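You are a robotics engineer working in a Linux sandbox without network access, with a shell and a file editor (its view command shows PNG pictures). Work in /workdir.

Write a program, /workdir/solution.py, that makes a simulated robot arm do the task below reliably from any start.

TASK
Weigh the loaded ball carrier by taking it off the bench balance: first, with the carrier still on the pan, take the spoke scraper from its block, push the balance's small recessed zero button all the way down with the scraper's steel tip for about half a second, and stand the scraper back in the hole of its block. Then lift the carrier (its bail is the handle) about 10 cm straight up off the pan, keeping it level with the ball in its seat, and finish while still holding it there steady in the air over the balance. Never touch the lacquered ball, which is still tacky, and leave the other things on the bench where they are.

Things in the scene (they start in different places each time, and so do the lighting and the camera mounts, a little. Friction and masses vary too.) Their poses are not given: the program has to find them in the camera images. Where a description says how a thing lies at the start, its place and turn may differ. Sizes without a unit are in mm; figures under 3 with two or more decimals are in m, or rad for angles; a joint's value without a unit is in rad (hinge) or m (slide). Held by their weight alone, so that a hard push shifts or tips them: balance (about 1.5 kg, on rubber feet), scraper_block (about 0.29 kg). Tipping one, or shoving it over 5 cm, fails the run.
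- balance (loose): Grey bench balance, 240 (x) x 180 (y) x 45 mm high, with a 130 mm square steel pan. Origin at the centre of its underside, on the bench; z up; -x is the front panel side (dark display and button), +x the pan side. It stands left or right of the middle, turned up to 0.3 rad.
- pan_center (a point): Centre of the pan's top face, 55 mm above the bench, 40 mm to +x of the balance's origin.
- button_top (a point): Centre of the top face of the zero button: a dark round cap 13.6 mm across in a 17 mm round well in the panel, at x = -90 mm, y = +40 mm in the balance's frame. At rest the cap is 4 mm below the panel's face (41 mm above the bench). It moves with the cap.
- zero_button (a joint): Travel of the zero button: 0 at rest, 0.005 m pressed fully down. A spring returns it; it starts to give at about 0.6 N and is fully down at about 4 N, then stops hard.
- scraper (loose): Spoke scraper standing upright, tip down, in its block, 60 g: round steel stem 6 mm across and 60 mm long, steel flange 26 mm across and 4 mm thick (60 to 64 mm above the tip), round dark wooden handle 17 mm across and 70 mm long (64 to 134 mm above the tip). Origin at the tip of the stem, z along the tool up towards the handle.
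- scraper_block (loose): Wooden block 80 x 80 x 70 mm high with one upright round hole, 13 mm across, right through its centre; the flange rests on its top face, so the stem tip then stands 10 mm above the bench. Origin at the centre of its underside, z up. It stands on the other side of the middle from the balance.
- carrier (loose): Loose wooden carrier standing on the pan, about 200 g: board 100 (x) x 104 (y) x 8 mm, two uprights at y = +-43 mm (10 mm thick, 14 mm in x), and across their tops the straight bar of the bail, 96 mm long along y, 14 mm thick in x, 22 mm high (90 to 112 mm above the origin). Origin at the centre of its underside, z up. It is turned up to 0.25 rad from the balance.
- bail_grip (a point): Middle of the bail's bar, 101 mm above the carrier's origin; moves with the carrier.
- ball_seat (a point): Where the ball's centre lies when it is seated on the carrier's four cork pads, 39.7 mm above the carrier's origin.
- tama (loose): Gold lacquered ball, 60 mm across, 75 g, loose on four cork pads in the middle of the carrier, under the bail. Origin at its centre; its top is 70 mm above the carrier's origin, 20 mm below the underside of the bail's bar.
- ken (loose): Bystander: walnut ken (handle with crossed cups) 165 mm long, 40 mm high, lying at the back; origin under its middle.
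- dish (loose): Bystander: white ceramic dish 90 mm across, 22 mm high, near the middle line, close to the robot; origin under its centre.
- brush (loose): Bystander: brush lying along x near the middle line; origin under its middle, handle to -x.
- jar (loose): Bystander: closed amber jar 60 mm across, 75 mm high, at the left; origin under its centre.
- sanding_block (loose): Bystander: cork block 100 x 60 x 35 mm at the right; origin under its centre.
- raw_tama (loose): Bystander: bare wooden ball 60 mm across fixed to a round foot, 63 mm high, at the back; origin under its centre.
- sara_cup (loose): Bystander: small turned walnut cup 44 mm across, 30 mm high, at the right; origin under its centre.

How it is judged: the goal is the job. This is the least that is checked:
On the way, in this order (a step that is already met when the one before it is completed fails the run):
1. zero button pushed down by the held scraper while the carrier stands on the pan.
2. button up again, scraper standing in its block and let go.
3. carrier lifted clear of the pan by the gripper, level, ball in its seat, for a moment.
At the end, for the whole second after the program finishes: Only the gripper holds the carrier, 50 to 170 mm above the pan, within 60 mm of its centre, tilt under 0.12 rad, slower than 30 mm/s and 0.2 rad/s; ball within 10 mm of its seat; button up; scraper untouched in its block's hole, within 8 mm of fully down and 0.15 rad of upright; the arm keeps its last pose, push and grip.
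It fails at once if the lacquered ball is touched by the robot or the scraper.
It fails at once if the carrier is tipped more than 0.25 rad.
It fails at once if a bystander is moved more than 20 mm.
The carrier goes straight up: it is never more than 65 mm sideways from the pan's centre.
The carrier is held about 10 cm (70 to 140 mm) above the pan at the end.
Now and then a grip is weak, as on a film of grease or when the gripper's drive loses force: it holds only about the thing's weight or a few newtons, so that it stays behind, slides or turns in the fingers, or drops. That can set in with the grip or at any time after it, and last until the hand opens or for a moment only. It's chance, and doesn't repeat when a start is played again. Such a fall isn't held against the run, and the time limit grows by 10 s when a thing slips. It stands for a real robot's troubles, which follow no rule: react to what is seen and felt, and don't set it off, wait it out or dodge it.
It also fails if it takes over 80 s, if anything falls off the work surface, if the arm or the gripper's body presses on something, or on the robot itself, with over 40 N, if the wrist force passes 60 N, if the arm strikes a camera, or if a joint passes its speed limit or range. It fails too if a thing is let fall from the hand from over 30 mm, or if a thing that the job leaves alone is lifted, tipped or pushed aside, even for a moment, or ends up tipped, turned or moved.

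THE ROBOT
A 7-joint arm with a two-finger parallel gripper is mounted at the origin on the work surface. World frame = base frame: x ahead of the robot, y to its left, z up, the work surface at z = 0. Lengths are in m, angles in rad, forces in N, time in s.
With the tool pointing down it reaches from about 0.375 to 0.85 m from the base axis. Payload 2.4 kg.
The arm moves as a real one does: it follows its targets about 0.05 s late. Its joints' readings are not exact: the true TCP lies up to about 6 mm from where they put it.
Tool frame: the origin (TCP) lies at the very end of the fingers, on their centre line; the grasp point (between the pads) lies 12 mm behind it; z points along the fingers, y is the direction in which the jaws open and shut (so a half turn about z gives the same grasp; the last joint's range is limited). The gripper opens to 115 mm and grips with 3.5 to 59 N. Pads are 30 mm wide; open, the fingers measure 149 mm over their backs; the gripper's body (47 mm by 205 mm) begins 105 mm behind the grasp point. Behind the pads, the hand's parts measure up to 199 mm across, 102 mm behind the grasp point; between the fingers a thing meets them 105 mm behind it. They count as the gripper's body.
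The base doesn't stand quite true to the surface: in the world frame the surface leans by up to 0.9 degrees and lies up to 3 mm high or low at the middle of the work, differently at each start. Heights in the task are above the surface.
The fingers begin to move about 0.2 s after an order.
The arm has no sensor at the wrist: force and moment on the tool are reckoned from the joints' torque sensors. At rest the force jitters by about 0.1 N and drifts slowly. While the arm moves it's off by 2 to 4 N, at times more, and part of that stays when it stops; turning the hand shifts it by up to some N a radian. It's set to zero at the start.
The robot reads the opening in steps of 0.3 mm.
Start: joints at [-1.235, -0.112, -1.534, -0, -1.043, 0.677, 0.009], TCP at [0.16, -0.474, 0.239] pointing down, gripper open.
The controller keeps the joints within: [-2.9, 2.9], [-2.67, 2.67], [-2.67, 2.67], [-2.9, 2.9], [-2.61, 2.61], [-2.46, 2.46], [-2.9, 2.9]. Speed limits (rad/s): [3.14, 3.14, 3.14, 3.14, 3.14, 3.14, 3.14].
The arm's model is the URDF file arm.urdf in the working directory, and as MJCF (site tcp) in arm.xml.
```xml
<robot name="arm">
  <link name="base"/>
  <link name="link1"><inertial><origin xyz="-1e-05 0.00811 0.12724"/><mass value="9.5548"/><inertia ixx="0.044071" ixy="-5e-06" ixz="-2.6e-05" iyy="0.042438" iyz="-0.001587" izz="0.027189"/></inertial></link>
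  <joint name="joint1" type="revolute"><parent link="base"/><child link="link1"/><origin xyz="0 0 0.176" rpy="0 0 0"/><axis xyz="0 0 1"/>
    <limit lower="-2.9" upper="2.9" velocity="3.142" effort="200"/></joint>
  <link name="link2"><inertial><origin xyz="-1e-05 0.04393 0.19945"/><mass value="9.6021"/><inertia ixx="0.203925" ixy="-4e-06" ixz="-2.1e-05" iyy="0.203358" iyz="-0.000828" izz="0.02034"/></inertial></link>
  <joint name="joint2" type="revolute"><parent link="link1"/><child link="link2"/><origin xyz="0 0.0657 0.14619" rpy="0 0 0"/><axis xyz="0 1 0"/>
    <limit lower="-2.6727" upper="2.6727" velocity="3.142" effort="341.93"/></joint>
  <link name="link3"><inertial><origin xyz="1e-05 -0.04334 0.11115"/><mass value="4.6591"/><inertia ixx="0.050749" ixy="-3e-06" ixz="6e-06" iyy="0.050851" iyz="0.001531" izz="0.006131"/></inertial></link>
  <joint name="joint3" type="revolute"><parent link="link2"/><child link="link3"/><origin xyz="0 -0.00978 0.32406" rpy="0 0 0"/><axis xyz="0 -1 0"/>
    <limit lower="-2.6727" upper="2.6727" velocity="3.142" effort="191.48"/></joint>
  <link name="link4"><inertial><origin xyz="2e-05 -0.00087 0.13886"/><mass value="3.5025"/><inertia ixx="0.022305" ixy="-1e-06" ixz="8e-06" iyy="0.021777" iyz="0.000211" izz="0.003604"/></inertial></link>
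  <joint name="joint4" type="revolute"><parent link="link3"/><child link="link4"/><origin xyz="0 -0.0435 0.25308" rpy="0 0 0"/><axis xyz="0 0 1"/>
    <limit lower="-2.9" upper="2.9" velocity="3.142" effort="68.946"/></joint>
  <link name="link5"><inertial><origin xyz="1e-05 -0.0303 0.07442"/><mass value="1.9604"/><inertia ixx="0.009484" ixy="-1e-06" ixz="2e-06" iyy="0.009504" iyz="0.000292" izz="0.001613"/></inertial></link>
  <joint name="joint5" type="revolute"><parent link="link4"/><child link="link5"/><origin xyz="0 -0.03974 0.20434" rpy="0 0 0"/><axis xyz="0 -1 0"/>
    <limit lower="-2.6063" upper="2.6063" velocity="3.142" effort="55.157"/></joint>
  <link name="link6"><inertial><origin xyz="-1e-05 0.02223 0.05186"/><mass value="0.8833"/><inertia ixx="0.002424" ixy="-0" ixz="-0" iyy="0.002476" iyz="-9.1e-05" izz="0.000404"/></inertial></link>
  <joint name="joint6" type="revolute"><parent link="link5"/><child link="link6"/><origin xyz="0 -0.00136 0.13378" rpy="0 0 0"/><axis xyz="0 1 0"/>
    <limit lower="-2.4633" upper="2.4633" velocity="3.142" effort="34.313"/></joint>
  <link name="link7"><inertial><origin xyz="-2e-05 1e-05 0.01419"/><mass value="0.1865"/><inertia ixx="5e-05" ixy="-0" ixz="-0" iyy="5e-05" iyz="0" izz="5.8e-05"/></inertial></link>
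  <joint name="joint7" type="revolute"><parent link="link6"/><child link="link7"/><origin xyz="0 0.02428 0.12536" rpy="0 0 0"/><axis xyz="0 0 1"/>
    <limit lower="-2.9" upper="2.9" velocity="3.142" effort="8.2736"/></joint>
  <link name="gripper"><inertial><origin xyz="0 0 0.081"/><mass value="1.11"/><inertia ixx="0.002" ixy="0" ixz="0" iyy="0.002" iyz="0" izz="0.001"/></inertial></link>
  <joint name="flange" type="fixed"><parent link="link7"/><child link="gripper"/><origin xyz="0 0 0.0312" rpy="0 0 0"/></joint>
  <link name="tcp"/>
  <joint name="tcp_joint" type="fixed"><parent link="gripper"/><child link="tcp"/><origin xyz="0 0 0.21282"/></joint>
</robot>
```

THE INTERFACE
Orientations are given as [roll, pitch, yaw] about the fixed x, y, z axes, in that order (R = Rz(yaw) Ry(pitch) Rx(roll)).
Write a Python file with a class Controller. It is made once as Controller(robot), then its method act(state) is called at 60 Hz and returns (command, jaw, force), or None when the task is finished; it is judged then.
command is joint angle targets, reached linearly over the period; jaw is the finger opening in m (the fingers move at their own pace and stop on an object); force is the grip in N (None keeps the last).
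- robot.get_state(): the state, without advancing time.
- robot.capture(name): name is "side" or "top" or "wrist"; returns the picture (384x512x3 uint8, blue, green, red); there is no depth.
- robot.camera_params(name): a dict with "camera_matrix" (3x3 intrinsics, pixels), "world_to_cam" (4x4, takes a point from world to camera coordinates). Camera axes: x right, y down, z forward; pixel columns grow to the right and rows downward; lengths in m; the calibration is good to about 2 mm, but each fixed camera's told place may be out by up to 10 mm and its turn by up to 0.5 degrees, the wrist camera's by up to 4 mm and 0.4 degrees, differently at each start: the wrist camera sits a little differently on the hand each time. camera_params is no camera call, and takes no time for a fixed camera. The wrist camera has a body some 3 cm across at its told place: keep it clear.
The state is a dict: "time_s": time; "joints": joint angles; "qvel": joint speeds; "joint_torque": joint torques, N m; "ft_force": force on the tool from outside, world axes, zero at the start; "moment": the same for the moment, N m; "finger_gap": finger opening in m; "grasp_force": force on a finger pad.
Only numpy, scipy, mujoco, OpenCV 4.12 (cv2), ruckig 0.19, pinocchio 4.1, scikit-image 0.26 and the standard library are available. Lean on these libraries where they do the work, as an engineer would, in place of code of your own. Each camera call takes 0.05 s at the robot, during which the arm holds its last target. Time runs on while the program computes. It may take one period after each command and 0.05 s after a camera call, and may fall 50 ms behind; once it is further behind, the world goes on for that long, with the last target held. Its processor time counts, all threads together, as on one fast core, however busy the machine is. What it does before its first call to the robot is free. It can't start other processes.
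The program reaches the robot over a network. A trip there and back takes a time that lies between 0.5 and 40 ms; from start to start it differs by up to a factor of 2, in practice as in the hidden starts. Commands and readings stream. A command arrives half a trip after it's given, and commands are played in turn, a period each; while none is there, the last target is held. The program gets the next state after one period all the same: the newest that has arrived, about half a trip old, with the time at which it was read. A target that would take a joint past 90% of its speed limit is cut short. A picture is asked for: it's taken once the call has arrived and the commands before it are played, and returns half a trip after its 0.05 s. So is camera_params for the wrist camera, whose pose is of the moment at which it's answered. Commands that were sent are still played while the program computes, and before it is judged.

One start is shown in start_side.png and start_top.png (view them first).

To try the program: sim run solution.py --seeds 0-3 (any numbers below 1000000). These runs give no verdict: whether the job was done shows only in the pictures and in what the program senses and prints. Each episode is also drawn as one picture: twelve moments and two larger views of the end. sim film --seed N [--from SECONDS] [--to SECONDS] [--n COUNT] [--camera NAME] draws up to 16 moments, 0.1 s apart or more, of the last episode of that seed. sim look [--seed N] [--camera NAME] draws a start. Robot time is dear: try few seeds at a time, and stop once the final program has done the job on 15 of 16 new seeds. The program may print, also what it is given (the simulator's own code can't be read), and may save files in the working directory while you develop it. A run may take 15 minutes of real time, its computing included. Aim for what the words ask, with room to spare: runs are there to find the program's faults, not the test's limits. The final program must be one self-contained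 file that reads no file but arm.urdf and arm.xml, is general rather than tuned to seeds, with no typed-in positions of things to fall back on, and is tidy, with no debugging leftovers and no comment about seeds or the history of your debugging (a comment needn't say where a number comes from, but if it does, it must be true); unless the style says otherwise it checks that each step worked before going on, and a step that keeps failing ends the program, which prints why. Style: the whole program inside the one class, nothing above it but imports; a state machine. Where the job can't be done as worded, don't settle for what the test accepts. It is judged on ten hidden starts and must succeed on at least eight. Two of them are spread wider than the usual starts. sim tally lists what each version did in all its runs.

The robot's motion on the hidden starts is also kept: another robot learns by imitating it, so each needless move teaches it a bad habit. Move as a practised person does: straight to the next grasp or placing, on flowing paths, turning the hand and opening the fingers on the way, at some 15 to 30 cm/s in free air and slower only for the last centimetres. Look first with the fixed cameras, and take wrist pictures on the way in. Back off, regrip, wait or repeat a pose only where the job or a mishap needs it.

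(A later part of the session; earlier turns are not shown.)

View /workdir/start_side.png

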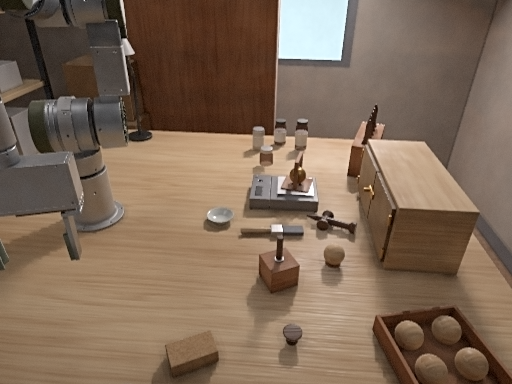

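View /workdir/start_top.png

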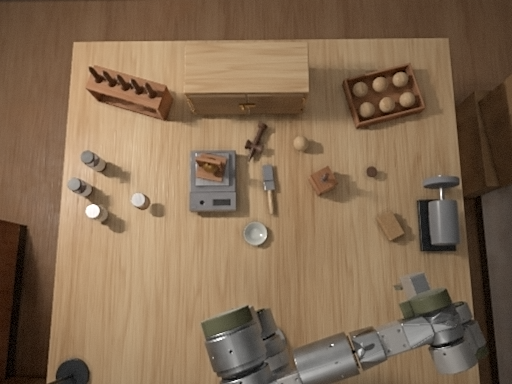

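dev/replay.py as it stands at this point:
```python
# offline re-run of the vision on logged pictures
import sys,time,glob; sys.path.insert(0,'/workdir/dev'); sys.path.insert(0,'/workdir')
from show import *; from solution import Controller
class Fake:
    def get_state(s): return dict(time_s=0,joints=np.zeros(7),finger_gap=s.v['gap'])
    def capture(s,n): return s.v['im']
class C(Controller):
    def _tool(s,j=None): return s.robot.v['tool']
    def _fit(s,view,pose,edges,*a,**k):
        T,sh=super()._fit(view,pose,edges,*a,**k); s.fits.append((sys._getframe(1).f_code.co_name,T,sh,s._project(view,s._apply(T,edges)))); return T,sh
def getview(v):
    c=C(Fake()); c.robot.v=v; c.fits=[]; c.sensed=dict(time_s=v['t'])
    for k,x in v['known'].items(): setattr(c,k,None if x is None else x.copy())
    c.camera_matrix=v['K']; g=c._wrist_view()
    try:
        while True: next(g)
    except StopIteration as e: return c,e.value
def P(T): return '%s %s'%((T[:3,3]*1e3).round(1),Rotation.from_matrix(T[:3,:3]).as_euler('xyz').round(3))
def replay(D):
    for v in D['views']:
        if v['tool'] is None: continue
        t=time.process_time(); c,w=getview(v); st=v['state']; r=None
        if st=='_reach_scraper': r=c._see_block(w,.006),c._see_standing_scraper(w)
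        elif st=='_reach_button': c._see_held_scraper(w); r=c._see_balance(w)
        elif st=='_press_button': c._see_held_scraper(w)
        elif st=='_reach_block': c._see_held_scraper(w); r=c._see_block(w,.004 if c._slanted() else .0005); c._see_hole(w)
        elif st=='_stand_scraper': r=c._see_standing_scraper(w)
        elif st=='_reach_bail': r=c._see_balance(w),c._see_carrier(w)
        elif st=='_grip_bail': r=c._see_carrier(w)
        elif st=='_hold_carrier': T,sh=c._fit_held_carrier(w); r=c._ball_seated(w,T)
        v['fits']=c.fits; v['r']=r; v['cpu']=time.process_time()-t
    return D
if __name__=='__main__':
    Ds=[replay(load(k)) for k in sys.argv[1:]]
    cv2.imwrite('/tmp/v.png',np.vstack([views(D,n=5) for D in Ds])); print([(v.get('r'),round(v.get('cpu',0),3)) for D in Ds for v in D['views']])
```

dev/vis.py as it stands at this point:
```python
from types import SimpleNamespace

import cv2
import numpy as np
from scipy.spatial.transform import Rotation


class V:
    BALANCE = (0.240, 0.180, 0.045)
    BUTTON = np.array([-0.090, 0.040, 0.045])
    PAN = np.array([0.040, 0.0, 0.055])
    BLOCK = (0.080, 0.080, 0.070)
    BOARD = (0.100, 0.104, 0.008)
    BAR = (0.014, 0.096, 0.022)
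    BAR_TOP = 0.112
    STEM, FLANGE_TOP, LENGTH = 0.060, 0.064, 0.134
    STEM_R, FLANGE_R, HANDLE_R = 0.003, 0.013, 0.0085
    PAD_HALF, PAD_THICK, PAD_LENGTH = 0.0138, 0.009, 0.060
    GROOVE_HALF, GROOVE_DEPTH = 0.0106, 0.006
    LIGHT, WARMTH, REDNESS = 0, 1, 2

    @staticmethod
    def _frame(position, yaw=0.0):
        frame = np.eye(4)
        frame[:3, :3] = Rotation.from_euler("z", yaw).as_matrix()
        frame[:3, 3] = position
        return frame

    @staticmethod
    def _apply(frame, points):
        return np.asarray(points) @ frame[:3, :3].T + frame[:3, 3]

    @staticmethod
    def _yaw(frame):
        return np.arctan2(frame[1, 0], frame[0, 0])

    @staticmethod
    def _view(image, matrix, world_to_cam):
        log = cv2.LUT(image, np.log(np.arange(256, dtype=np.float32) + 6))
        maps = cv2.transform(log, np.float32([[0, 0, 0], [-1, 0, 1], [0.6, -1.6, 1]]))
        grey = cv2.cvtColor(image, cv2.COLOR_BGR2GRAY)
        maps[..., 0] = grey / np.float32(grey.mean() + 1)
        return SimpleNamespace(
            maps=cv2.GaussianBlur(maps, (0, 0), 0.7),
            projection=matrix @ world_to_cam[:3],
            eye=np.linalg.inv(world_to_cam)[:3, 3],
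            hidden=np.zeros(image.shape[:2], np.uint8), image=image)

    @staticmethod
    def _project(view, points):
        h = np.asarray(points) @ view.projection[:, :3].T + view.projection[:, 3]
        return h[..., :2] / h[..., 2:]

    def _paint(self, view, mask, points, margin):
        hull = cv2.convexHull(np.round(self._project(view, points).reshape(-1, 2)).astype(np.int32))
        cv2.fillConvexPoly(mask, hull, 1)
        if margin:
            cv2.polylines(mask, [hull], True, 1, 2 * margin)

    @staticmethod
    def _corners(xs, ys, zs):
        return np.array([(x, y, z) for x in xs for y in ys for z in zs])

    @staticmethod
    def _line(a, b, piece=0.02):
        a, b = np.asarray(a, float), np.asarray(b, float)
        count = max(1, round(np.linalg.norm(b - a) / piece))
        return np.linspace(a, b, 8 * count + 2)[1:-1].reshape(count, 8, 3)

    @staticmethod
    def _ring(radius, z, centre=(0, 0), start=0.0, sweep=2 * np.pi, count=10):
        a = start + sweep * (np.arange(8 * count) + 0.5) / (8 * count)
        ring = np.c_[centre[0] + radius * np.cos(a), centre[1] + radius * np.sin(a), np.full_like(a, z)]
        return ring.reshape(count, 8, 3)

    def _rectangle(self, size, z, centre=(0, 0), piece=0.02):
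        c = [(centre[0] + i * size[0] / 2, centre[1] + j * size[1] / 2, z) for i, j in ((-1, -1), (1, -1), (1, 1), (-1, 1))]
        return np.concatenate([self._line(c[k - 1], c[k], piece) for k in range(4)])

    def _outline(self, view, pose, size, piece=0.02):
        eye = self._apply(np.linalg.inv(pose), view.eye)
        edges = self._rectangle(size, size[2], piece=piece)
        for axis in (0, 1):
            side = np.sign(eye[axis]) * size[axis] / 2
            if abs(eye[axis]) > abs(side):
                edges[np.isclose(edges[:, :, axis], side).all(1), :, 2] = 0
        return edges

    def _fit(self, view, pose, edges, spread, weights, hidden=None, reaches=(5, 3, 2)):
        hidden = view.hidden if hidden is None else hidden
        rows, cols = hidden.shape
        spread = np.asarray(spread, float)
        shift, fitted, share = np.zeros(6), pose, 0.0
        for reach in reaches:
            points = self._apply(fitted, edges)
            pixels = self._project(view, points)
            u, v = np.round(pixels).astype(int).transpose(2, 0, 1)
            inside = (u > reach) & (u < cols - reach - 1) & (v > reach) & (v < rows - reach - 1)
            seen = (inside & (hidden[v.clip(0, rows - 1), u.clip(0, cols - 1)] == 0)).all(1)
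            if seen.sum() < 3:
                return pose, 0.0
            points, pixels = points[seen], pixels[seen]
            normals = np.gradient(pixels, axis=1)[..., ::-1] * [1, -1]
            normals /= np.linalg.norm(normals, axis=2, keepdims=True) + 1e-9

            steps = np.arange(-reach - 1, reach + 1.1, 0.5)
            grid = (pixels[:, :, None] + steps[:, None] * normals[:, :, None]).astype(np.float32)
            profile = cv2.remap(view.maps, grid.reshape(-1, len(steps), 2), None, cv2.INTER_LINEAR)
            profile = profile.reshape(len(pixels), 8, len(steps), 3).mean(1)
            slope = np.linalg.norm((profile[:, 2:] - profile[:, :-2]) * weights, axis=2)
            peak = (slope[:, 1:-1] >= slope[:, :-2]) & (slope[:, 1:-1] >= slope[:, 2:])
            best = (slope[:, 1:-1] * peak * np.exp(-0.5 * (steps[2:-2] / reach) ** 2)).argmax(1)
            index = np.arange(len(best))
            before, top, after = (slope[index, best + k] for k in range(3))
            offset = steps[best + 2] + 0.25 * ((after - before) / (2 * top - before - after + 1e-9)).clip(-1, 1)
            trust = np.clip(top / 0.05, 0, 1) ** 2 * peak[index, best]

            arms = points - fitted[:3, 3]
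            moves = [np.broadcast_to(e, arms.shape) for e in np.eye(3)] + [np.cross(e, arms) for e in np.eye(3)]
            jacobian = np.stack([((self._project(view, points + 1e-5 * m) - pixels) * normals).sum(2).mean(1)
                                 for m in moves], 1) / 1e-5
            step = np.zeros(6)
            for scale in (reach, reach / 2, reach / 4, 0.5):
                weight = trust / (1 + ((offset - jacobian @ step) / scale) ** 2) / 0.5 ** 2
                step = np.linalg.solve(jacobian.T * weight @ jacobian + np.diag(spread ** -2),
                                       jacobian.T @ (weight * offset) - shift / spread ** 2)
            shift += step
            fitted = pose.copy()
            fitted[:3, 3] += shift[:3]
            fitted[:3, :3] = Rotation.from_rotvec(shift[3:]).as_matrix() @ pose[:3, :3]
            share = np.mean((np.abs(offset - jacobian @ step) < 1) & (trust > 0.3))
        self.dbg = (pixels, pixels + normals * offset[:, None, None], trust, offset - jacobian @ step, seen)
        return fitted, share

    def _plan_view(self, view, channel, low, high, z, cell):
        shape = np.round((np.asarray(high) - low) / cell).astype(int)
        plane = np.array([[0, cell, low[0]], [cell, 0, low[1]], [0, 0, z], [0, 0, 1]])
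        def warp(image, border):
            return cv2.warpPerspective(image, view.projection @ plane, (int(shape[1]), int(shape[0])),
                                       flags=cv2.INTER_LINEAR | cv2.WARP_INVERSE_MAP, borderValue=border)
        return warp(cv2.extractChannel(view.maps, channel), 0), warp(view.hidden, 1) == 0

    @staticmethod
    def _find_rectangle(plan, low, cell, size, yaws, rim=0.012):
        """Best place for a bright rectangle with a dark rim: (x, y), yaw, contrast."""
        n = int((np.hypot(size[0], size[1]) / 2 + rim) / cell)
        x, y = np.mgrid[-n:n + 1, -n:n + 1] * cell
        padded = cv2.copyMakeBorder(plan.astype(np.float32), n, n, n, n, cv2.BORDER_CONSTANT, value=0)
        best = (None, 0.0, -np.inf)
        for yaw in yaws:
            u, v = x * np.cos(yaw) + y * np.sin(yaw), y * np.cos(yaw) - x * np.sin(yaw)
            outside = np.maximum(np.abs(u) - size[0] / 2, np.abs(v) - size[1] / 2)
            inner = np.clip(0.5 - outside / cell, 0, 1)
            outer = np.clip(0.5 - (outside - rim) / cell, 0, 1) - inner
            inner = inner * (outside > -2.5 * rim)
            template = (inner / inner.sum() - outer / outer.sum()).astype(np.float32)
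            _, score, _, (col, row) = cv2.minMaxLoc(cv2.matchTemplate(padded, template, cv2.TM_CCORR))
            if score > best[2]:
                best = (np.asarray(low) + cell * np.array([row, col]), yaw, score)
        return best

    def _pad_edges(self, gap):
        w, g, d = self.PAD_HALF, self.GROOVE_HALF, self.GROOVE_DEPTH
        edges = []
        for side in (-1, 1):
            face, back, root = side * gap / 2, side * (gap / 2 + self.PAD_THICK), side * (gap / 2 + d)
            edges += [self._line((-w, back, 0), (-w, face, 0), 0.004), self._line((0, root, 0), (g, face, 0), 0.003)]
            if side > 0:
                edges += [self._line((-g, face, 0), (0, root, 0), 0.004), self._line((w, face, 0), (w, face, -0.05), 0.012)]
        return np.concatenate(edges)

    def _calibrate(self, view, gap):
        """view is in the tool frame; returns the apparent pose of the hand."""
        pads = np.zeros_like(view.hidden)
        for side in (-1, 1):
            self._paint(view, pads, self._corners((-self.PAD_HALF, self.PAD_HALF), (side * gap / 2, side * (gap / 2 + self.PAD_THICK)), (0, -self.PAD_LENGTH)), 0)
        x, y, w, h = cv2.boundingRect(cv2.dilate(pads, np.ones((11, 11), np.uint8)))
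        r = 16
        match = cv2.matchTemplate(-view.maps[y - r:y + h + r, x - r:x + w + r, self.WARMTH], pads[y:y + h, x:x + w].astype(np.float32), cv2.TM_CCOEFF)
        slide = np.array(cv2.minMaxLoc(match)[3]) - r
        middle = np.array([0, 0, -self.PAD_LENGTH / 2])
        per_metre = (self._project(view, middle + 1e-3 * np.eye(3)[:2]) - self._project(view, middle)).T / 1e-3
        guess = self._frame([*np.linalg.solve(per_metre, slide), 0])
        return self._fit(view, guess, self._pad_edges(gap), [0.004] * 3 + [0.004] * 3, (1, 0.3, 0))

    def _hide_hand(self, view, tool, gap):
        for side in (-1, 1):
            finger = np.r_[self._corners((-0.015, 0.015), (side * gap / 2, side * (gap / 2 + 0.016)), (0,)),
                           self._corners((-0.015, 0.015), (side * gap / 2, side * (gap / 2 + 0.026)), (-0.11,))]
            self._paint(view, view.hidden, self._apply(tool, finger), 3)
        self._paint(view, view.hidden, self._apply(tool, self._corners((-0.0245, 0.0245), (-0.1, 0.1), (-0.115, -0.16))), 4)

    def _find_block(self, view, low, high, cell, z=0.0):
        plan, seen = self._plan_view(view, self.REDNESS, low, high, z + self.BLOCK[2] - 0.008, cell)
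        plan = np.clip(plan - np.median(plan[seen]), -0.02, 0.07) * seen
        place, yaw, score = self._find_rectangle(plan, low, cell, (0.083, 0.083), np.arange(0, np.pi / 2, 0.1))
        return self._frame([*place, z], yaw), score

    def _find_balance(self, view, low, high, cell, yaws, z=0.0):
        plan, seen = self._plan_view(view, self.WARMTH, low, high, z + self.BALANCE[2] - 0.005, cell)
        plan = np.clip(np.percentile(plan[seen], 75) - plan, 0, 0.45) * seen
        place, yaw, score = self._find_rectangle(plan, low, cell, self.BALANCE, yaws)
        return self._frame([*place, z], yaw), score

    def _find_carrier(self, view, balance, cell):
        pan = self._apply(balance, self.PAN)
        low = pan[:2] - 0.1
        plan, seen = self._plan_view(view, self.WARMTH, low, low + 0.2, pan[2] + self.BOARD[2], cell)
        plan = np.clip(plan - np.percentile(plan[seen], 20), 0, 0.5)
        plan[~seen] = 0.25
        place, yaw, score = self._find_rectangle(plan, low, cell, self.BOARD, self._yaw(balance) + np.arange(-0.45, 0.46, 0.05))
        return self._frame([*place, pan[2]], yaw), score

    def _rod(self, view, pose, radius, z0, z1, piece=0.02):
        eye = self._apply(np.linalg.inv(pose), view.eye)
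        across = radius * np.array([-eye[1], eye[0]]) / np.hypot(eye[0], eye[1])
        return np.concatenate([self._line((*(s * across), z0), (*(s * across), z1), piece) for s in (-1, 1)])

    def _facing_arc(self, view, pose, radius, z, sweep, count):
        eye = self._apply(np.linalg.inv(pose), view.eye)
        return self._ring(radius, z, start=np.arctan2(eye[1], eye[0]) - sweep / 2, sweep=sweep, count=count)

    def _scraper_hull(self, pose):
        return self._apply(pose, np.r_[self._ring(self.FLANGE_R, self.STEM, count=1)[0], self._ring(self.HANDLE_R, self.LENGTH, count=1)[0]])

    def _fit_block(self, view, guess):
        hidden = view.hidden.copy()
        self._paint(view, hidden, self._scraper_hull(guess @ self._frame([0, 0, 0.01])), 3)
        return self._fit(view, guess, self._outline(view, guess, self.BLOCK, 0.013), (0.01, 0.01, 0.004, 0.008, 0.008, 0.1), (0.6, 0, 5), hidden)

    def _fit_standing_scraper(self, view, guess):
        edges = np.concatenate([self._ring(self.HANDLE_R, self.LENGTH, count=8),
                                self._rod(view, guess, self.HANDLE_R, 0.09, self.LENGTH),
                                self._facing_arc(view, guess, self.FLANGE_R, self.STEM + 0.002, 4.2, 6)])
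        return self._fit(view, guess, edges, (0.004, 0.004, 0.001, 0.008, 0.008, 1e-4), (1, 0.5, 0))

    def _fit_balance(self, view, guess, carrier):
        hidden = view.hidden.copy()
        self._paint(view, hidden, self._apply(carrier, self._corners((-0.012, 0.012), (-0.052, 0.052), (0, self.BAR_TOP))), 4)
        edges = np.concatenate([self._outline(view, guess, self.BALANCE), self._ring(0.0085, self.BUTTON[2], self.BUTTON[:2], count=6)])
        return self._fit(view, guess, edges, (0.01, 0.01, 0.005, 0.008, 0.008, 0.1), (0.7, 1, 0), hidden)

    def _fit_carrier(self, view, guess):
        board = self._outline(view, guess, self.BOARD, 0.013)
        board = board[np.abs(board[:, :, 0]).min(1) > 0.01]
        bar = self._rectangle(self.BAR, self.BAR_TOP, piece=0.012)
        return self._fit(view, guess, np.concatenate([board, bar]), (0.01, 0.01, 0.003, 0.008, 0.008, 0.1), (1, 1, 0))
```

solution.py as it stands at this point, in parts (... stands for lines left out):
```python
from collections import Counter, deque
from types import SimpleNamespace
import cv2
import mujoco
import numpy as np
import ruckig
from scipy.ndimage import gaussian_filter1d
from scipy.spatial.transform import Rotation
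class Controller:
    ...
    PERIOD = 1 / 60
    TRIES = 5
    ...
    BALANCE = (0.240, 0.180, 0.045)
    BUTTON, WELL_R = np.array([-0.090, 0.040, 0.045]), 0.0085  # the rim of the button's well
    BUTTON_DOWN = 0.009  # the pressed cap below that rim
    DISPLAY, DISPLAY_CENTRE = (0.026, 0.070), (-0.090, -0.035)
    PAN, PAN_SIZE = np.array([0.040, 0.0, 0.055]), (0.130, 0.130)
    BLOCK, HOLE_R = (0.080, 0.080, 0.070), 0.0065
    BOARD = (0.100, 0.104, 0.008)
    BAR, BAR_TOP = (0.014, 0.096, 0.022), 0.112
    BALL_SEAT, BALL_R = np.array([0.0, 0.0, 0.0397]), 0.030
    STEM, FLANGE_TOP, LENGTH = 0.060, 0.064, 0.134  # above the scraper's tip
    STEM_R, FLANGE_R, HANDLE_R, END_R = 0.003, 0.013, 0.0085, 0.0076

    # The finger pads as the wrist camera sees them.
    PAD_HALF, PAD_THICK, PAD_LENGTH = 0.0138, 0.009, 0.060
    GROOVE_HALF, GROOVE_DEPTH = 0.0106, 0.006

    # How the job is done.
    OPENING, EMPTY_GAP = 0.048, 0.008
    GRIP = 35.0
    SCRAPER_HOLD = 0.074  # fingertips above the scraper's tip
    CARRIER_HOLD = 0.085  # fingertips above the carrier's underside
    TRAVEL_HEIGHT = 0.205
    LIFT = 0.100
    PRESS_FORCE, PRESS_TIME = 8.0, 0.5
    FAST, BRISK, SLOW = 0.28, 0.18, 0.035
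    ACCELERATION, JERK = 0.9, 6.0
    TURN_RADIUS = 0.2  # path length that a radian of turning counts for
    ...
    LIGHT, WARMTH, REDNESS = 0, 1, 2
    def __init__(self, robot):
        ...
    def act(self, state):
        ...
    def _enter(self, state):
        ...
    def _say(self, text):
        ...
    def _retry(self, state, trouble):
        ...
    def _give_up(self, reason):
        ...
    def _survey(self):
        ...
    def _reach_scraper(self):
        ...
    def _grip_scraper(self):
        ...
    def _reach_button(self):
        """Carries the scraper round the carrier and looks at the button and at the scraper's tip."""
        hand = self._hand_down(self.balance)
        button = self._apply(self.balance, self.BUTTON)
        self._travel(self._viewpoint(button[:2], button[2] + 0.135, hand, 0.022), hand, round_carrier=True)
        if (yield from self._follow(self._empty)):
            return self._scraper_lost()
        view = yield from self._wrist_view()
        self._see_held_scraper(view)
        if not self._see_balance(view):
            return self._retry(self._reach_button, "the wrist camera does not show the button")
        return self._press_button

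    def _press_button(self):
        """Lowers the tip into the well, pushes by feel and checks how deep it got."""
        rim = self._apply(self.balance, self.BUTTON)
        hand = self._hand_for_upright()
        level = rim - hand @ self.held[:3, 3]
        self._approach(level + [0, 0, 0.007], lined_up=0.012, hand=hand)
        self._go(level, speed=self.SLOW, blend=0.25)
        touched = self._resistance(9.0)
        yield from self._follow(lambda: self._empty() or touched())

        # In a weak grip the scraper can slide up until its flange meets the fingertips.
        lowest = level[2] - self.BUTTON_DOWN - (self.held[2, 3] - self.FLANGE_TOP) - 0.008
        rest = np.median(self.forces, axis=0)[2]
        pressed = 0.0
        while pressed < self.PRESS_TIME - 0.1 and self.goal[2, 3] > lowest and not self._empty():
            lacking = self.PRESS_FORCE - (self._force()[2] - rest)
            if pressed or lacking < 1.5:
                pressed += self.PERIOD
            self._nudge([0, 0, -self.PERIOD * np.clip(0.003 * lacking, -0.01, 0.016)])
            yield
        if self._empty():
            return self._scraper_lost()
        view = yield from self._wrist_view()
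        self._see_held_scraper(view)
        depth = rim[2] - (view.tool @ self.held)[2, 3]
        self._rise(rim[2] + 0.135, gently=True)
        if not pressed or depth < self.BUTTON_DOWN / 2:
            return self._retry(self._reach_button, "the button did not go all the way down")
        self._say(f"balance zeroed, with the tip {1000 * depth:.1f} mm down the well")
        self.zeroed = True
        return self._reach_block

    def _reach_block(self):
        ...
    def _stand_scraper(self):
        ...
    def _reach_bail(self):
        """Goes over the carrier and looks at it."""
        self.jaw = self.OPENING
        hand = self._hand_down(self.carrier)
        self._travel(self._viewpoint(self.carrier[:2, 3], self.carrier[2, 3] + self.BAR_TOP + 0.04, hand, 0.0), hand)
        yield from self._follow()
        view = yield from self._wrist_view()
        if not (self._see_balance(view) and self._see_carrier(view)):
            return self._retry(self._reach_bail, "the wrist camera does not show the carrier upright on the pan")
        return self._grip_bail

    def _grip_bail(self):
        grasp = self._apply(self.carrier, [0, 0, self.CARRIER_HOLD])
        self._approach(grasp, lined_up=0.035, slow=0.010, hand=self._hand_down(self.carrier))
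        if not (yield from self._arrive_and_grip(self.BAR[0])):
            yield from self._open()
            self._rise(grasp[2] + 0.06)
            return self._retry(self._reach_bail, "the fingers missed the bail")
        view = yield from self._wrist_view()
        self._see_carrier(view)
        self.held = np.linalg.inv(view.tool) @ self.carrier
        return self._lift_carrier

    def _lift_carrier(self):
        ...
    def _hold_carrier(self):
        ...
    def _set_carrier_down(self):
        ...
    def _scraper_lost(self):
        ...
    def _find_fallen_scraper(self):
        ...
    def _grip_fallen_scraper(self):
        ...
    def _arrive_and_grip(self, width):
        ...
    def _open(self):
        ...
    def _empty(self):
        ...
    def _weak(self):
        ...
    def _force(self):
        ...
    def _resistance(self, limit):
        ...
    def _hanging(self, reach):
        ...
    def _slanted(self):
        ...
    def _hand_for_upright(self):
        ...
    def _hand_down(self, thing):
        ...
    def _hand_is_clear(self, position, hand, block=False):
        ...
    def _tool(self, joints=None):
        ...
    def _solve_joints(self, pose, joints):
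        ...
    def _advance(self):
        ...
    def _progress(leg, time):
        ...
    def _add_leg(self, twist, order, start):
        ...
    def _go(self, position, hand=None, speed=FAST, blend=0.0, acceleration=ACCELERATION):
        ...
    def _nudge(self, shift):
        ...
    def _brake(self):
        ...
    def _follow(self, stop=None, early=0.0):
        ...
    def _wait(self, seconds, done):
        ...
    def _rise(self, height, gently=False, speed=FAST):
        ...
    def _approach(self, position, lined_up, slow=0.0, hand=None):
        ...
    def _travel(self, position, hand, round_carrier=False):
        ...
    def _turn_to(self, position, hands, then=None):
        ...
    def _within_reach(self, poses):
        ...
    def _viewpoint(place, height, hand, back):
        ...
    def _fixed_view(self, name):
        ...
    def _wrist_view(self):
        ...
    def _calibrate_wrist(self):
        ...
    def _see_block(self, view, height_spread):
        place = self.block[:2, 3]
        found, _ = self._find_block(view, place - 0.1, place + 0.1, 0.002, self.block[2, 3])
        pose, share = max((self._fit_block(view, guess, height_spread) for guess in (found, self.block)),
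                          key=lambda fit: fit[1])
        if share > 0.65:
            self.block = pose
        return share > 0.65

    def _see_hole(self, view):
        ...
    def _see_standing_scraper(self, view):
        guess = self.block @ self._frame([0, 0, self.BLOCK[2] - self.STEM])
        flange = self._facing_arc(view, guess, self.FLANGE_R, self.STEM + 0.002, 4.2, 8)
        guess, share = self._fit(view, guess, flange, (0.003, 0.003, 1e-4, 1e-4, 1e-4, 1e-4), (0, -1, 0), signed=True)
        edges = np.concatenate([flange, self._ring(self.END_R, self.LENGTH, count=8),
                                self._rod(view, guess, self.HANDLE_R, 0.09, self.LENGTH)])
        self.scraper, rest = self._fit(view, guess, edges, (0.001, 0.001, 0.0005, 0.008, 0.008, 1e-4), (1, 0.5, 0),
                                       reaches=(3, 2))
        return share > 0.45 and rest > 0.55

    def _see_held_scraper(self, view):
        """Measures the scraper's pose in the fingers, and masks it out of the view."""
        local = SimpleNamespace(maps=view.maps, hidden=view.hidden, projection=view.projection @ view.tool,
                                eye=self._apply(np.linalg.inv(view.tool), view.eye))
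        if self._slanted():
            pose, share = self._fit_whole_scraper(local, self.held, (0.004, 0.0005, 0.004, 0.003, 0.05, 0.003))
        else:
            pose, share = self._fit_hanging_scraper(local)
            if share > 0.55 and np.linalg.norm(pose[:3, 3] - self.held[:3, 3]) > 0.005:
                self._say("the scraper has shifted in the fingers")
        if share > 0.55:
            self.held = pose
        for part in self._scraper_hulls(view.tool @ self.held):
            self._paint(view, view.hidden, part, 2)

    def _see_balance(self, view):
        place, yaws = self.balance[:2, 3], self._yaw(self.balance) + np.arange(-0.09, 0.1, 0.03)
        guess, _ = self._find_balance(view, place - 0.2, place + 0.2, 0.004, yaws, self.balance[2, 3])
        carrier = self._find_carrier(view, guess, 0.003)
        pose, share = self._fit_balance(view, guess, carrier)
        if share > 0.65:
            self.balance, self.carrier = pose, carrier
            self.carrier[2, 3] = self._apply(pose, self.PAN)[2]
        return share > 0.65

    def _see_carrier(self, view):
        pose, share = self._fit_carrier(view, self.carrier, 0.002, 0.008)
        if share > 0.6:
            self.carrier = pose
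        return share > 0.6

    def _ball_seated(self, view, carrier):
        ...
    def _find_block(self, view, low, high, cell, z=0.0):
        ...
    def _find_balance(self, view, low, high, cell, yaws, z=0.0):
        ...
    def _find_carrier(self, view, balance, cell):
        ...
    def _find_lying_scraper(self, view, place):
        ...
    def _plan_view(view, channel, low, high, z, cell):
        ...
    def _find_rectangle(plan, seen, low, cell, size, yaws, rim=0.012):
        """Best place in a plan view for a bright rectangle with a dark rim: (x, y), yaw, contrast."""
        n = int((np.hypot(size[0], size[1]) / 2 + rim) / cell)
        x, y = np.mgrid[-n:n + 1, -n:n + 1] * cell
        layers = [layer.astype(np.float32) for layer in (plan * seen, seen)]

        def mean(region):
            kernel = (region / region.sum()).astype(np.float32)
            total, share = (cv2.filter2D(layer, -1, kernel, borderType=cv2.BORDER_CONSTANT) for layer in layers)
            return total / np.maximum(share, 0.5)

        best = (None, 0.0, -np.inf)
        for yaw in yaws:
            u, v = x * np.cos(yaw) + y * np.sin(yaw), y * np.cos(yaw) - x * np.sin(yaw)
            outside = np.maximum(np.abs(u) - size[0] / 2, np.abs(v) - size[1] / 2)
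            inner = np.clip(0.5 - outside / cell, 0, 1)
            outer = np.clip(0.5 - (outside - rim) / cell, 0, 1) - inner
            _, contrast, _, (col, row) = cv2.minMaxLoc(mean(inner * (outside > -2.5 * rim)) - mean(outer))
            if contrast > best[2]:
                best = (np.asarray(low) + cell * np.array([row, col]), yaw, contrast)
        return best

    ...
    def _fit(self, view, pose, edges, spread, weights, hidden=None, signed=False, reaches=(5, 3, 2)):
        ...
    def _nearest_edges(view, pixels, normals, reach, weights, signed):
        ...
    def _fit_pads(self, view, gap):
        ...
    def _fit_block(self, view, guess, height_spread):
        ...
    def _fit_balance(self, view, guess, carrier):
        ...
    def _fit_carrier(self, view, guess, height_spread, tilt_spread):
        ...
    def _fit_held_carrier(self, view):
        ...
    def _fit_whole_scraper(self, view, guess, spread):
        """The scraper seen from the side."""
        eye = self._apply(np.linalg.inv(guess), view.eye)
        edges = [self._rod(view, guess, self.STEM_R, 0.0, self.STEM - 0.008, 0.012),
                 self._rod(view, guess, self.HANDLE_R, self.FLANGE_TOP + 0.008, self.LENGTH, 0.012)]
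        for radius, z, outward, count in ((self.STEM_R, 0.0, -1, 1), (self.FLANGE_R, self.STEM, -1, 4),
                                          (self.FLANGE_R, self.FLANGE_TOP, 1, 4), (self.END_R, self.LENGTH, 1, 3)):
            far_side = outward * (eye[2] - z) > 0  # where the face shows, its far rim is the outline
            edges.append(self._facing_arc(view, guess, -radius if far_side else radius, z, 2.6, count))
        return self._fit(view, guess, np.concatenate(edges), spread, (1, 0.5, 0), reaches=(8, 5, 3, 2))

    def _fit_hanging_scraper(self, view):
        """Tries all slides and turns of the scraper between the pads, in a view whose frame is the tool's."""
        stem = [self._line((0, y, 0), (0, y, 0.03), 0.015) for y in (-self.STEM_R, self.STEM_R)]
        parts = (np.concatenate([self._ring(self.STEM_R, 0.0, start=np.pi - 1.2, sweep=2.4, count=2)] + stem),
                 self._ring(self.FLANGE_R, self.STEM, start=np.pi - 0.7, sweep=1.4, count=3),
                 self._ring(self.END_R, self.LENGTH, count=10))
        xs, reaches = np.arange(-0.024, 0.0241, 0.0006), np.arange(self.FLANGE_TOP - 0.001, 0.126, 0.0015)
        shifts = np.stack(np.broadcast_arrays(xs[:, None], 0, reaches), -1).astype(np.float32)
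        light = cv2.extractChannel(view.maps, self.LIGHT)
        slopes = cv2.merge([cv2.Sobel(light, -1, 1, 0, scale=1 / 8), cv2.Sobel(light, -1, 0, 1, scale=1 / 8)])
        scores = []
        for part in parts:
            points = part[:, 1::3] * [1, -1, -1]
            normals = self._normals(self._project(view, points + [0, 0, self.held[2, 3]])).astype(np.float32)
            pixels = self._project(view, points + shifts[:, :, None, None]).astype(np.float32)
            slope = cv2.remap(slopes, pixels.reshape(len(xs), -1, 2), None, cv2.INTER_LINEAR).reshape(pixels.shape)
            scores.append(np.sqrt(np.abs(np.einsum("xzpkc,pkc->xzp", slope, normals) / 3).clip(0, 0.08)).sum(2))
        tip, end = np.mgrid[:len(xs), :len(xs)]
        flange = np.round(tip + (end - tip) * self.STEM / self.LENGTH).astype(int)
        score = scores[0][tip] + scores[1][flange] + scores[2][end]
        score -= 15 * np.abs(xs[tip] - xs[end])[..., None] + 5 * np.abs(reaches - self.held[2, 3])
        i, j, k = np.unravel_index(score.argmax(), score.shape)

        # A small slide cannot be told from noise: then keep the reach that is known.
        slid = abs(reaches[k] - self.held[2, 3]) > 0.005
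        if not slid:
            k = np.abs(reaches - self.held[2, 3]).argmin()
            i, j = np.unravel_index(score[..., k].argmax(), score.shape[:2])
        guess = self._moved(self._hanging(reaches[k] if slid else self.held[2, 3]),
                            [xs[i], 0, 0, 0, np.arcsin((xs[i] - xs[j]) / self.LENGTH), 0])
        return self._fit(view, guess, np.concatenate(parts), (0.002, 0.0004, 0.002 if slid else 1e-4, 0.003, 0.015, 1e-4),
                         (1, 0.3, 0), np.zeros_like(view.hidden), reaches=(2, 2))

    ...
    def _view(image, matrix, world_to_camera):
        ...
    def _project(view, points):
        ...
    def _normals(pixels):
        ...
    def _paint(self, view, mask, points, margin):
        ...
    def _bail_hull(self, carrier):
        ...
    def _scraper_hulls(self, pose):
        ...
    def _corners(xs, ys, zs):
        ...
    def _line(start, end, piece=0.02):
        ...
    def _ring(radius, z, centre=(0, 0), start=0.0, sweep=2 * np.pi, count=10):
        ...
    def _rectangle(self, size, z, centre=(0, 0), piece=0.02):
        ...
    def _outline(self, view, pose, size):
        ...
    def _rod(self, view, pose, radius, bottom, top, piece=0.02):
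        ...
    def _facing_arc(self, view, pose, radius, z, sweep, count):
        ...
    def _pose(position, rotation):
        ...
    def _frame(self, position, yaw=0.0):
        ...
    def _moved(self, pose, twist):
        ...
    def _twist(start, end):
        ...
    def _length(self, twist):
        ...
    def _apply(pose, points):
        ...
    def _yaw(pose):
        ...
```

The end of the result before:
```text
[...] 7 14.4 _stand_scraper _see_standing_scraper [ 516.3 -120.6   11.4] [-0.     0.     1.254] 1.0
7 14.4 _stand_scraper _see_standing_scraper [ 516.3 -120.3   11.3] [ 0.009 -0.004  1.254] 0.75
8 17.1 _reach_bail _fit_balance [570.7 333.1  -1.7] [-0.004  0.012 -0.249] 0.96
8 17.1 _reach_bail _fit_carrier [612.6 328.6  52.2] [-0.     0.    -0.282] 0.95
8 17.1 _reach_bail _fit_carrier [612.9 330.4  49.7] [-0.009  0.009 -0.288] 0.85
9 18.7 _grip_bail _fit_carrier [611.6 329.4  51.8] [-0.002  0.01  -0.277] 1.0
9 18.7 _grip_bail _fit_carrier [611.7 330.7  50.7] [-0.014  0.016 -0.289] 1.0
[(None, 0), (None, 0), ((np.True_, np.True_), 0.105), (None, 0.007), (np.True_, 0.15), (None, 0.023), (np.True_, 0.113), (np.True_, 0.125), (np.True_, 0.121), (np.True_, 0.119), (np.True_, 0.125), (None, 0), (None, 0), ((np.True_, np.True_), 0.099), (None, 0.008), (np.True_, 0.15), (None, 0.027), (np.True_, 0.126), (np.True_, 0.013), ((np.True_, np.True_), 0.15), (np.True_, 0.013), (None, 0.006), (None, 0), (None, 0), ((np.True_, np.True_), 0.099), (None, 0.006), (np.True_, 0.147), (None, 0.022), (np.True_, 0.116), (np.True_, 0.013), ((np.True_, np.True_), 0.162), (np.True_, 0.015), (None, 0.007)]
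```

```bash
cd /workdir; cat > dev/ed.py <<'E'
class Ed:
    def __init__(s,p='/workdir/solution.py'): s.p=p; s.s=open(p).read()
    def R(s,a,b):
        assert a in s.s,a
        s.s=s.s.replace(a,b)
    def B(s,a,b,new):
        i=s.s.index(a); j=s.s.index(b,i); s.s=s.s[:i]+new+s.s[j:]
    def save(s): open(s.p,'w').write(s.s)
E
python - <<'E'
import sys; sys.path.insert(0,'/workdir/dev')
from ed import *
e=Ed()
e.B("        layers = [layer.astype","        best = (None",'''        spread = [cv2.GaussianBlur(layer.astype(np.float32), (0, 0), rim / cell) for layer in (plan * seen, seen)]
        plan = np.where(seen, plan, spread[0] / (spread[1] + 0.01)).astype(np.float32)
''')
e.B("            _, contrast, _, (col, row)","            if contrast >",'''            inner *= outside > -2.5 * rim
            template = (inner / inner.sum() - outer / outer.sum()).astype(np.float32)
            match = cv2.filter2D(plan, -1, template, borderType=cv2.BORDER_CONSTANT)
            _, contrast, _, (col, row) = cv2.minMaxLoc(match)
''')
e.B("        place = self.block[:2, 3]\n        found","        if share > 0.65:\n            self.block",'''        pose, share = self._fit_block(view, self.block, height_spread) if self.held is not None else (None, 0.0)
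        if share < 0.85:
            place = self.block[:2, 3]
            guess, _ = self._find_block(view, place - 0.1, place + 0.1, 0.003, self.block[2, 3])
            pose, share = max((pose, share), self._fit_block(view, guess, height_spread), key=lambda fit: fit[1])
''')
e.R("    STEM_R, FLANGE_R, HANDLE_R, END_R = 0.003, 0.013, 0.0085, 0.0076\n","    STEM_R, FLANGE_R, HANDLE_R = 0.003, 0.013, 0.0085\n    END_R, END = 0.0078, 0.131  # the rim of the handle's end as it shows in pictures\n")
e.R("self.END_R, self.LENGTH","self.END_R, self.END")
e.R("(end - tip) * self.STEM / self.LENGTH","(end - tip) * self.STEM / self.END");e.R("(xs[i] - xs[j]) / self.LENGTH","(xs[i] - xs[j]) / self.END")
e.R("def _see_held_scraper(self, view):","def _see_held_scraper(self, view, tip_shows=True):")
e.R("self._fit_hanging_scraper(local)","self._fit_hanging_scraper(local, tip_shows)");e.R("def _fit_hanging_scraper(self, view):","def _fit_hanging_scraper(self, view, tip_shows):")
e.R("score = scores[0][tip] +","score = tip_shows * scores[0][tip] +");e.R("score -= 15 *","score -= 35 *")
e.R("self._fit(view, guess, np.concatenate(parts), (0.002, 0.0004, 0.002 if slid else 1e-4, 0.003, 0.015, 1e-4),\n                         (1, 0.3, 0), np.zeros_like(view.hidden), reaches=(2, 2))",
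"self._fit(view, guess, np.concatenate(parts if tip_shows else parts[1:]),\n                         (0.002, 0.0004, 0.002 if slid else 1e-4, 0.003, 0.015, 1e-4), (1, 0.3, 0),\n                         np.zeros_like(view.hidden), reaches=(2, 2))")
e.R("        self._see_held_scraper(view)\n        depth","        self._see_held_scraper(view, tip_shows=False)\n        depth")
e.R("""        self._see_carrier(view)
        self.held = np.linalg.inv(view.tool) @ self.carrier
""","""        pose, share = self._fit_carrier(view, self.carrier, 0.004, 0.03)
        self.held = np.linalg.inv(view.tool) @ (pose if share > 0.6 else self.carrier)
""")
e.R("self._fit_carrier(view, self.carrier, 0.002, 0.008)","self._fit_carrier(view, self.carrier, 0.0007, 0.008)")
e.save()
e=Ed('/workdir/dev/replay.py'); e.R("elif st=='_press_button': c._see_held_scraper(w)","elif st=='_press_button': c._see_held_scraper(w,False)"); e.R("r=c._see_carrier(w)","r=c._fit_carrier(w,c.carrier,.004,.03)[1]"); e.save()
E
OMP_NUM_THREADS=1 python dev/replay.py 16966 16970 16972 | grep -v "^[789] 14\.[0-3]\|^10"; sim run dev/wrap.py --seeds 5-8
```

```text
2 2.6 _reach_scraper _fit_block [ 618.2 -225.3   -6.1] [ 0.001 -0.007  1.134] 1.0
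2 2.6 _reach_scraper _see_standing_scraper [ 618.4 -224.5    3.9] [ 0.001 -0.007  1.134] 1.0
2 2.6 _reach_scraper _see_standing_scraper [ 618.9 -224.5    3.8] [ 0.006 -0.009  1.134] 0.95
4 7.3 _reach_button _fit_hanging_scraper [ 3.  0. 74.] [-3.139  0.006  0.   ] 0.79
4 7.3 _reach_button _fit_balance [451.  128.   -2.1] [-0.001  0.006 -0.242] 0.98
5 9.4 _press_button _fit_hanging_scraper [ 0.5  0.2 74. ] [-3.14  -0.016 -0.   ] 0.69
6 12.1 _reach_block _fit_hanging_scraper [ 3.4  0.2 74. ] [-3.14   0.009  0.   ] 0.84
6 12.1 _reach_block _fit_block [ 615.4 -223.7   -6.1] [ 0.001 -0.006  1.133] 1.0
6 12.1 _reach_block _see_hole [ 615.2 -223.2   -6.1] [ 0.001 -0.006  1.133] 1.0
2 3.0 _reach_scraper _fit_block [445.8 123.6  -5.5] [ 0.001 -0.001  1.238] 1.0
2 3.0 _reach_scraper _see_standing_scraper [445.5 124.3   4.5] [ 0.001 -0.001  1.238] 1.0
2 3.0 _reach_scraper _see_standing_scraper [445.7 124.6   4.5] [ 0.    -0.001  1.238] 0.8
4 7.2 _reach_button _fit_hanging_scraper [-1.  0. 74.] [ 3.141 -0.001  0.   ] 0.74
4 7.2 _reach_button _fit_balance [ 564.7 -212.9  -10.5] [-0.    -0.001  0.05 ] 0.97
5 9.2 _press_button _fit_hanging_scraper [-0.1  0.  74. ] [-3.141  0.007  0.   ] 0.77
6 11.2 _reach_block _fit_hanging_scraper [-0.6  0.  74. ] [ 3.141  0.001 -0.   ] 0.84
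6 11.2 _reach_block _fit_block [443.3 123.8  -5.7] [ 0.001 -0.001  1.234] 1.0
6 11.2 _reach_block _see_hole [443.3 123.7  -5.7] [ 0.001 -0.001  1.234] 0.75
7 13.4 _stand_scraper _see_standing_scraper [444.4 123.6   3. ] [0.    0.    1.233] 1.0
7 13.4 _stand_scraper _see_standing_scraper [444.5 123.5   3.1] [-0.003  0.004  1.233] 0.76
8 15.9 _reach_bail _fit_balance [ 563.6 -212.6   -8.2] [0.001 0.008 0.052] 1.0
8 15.9 _reach_bail _fit_carrier [ 598.6 -213.5   46.4] [-0.     0.     0.013] 1.0
8 15.9 _reach_bail _fit_carrier [ 598.6 -213.4   46.1] [-0.006 -0.009  0.013] 0.87
9 17.5 _grip_bail _fit_carrier [ 598.7 -213.5   46.4] [-0.005 -0.009  0.012] 1.0
9 17.5 _grip_bail _fit_carrier [ 598.6 -213.5   47. ] [-0.003 -0.015  0.013] 0.96
2 2.5 _reach_scraper _fit_block [ 518.9 -120.9    1.3] [0.001 0.002 1.25 ] 1.0
2 2.5 _reach_scraper _see_standing_scraper [ 519.5 -120.3   11.3] [0.001 0.002 1.25 ] 1.0
2 2.5 _reach_scraper _see_standing_scraper [ 519.6 -120.    11.3] [0.011 0.002 1.25 ] 0.9
4 7.2 _reach_button _fit_hanging_scraper [-3.8 -0.1 74. ] [-3.14 -0.03 -0.  ] 0.74
4 7.2 _reach_button _fit_balance [572.2 332.1  -0.5] [-0.003  0.002 -0.248] 1.0
5 9.3 _press_button _fit_hanging_scraper [-2.9  0.1 74. ] [-3.14  -0.024 -0.   ] 0.85
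6 12.1 _reach_block _fit_hanging_scraper [-0.6 -0.2 74. ] [-3.139 -0.006 -0.   ] 0.89
6 12.1 _reach_block _fit_block [ 516.2 -120.2    1.3] [0.001 0.003 1.254] 0.93
6 12.1 _reach_block _see_hole [ 516.1 -119.8    1.3] [0.001 0.003 1.254] 0.62
7 14.4 _stand_scraper _see_standing_scraper [ 516.3 -120.6   11.4] [-0.     0.     1.254] 1.0
7 14.4 _stand_scraper _see_standing_scraper [ 516.3 -120.8   11.4] [0.005 0.006 1.254] 0.75
8 17.1 _reach_bail _fit_balance [570.7 333.1  -1.7] [-0.004  0.012 -0.249] 0.96
8 17.1 _reach_bail _fit_carrier [612.6 328.5  52.7] [-0.     0.    -0.283] 0.95
8 17.1 _reach_bail _fit_carrier [612.9 330.7  52.6] [ 0.009  0.007 -0.283] 0.84
9 18.7 _grip_bail _fit_carrier [611.6 329.4  52.4] [-0.003  0.01  -0.278] 1.0
9 18.7 _grip_bail _fit_carrier [611.6 330.5  50.4] [-0.018  0.017 -0.289] 1.0
[(None, 0), (None, 0), ((np.True_, np.True_), 0.04), (None, 0.007), (np.True_, 0.068), (None, 0.028), (np.True_, 0.035), (np.True_, 0.032), (np.True_, 0.032), (np.True_, 0.036), (np.True_, 0.035), (None, 0), (None, 0), ((np.True_, np.True_), 0.03), (None, 0.007), (np.True_, 0.073), (None, 0.027), (np.True_, 0.037), (np.True_, 0.013), ((np.True_, np.True_), 0.057), (np.float64(0.9565217391304348), 0.013), (None, 0.006), (None, 0), (None, 0), ((np.True_, np.True_), 0.034), (None, 0.006), (np.True_, 0.072), (None, 0.024), (np.True_, 0.032), (np.True_, 0.011), ((np.True_, np.True_), 0.058), (np.float64(1.0), 0.013), (None, 0.006)]
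seed 5: ran (23.31 s, 0.05 s of it while the program computed)
  peaks (forces smoothed over 0.04 s; joint_speed as a share of its limit): {'wrist_N': 10.35, 'joint_speed': 0.29}
  printed:
    8.6 s: the scraper has shifted in the fingers
    10.6 s: balance zeroed, with the tip 7.6 mm down the well
    15.7 s: scraper back in its block
    21.9 s: done: carrier held 99 mm above the pan, tilt 0.016 rad, ball in its seat
    /workdir/data/r_413_754_17607.pkl _reach_scraper@0.2 _grip_scraper@3.7 _reach_button@5.4 _press_button@8.6 _reach_block@10.6 _stand_scraper@13.5 _reach_bail@15.7 _grip_bail@18.7 _lift_carrier@20.2 _hold_carrier@21.5 None@21.9
seed 6: ran (21.06 s, 0.05 s of it while the program computed)
  peaks (forces smoothed over 0.04 s; joint_speed as a share of its limit): {'wrist_N': 8.18, 'joint_speed': 0.25}
  printed:
    9.2 s: balance zeroed, with the tip 10.3 mm down the well
    14.1 s: scraper back in its block
    19.6 s: done: carrier held 95 mm above the pan, tilt 0.018 rad, ball in its seat
    /workdir/data/r_772_922_17606.pkl _reach_scraper@0.2 _grip_scraper@2.4 _reach_button@4.2 _press_button@7.0 _reach_block@9.2 _stand_scraper@11.9 _reach_bail@14.1 _grip_bail@16.5 _lift_carrier@17.9 _hold_carrier@19.2 None@19.6
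seed 7: ran (21.86 s, 0.07 s of it while the program computed)
  peaks (forces smoothed over 0.04 s; joint_speed as a share of its limit): {'wrist_N': 14.71, 'joint_speed': 0.27}
  printed:
    8.2 s: the scraper has shifted in the fingers
    10.1 s: balance zeroed, with the tip 8.0 mm down the well
    14.7 s: scraper back in its block
    20.4 s: done: carrier held 98 mm above the pan, tilt 0.019 rad, ball in its seat
    /workdir/data/r_643_841_17605.pkl _reach_scraper@0.2 _grip_scraper@3.7 _reach_button@5.4 _press_button@8.2 _reach_block@10.1 _stand_scraper@12.7 _reach_bail@14.7 _grip_bail@17.3 _lift_carrier@18.7 _hold_carrier@20.0 None@20.4
seed 8: ran (21.18 s, 0.06 s of it while the program computed)
  peaks (forces smoothed over 0.04 s; joint_speed as a share of its limit): {'wrist_N': 9.05, 'joint_speed': 0.22}
  printed:
    9.0 s: balance zeroed, with the tip 9.9 mm down the well
    14.0 s: scraper back in its block
    19.8 s: done: carrier held 98 mm above the pan, tilt 0.021 rad, ball in its seat
    /workdir/data/r_670_867_17605.pkl _reach_scraper@0.2 _grip_scraper@2.2 _reach_button@4.0 _press_button@6.9 _reach_block@9.0 _stand_scraper@11.8 _reach_bail@14.0 _grip_bail@16.6 _lift_carrier@18.1 _hold_carrier@19.3 None@19.8
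seed 5 drawn, picture: /workdir/pics/film_15_5.png
seed 6 drawn, picture: /workdir/pics/film_15_6.png
seed 7 drawn, picture: /workdir/pics/film_15_7.png
seed 8 drawn, picture: /workdir/pics/film_15_8.png
4 run
```

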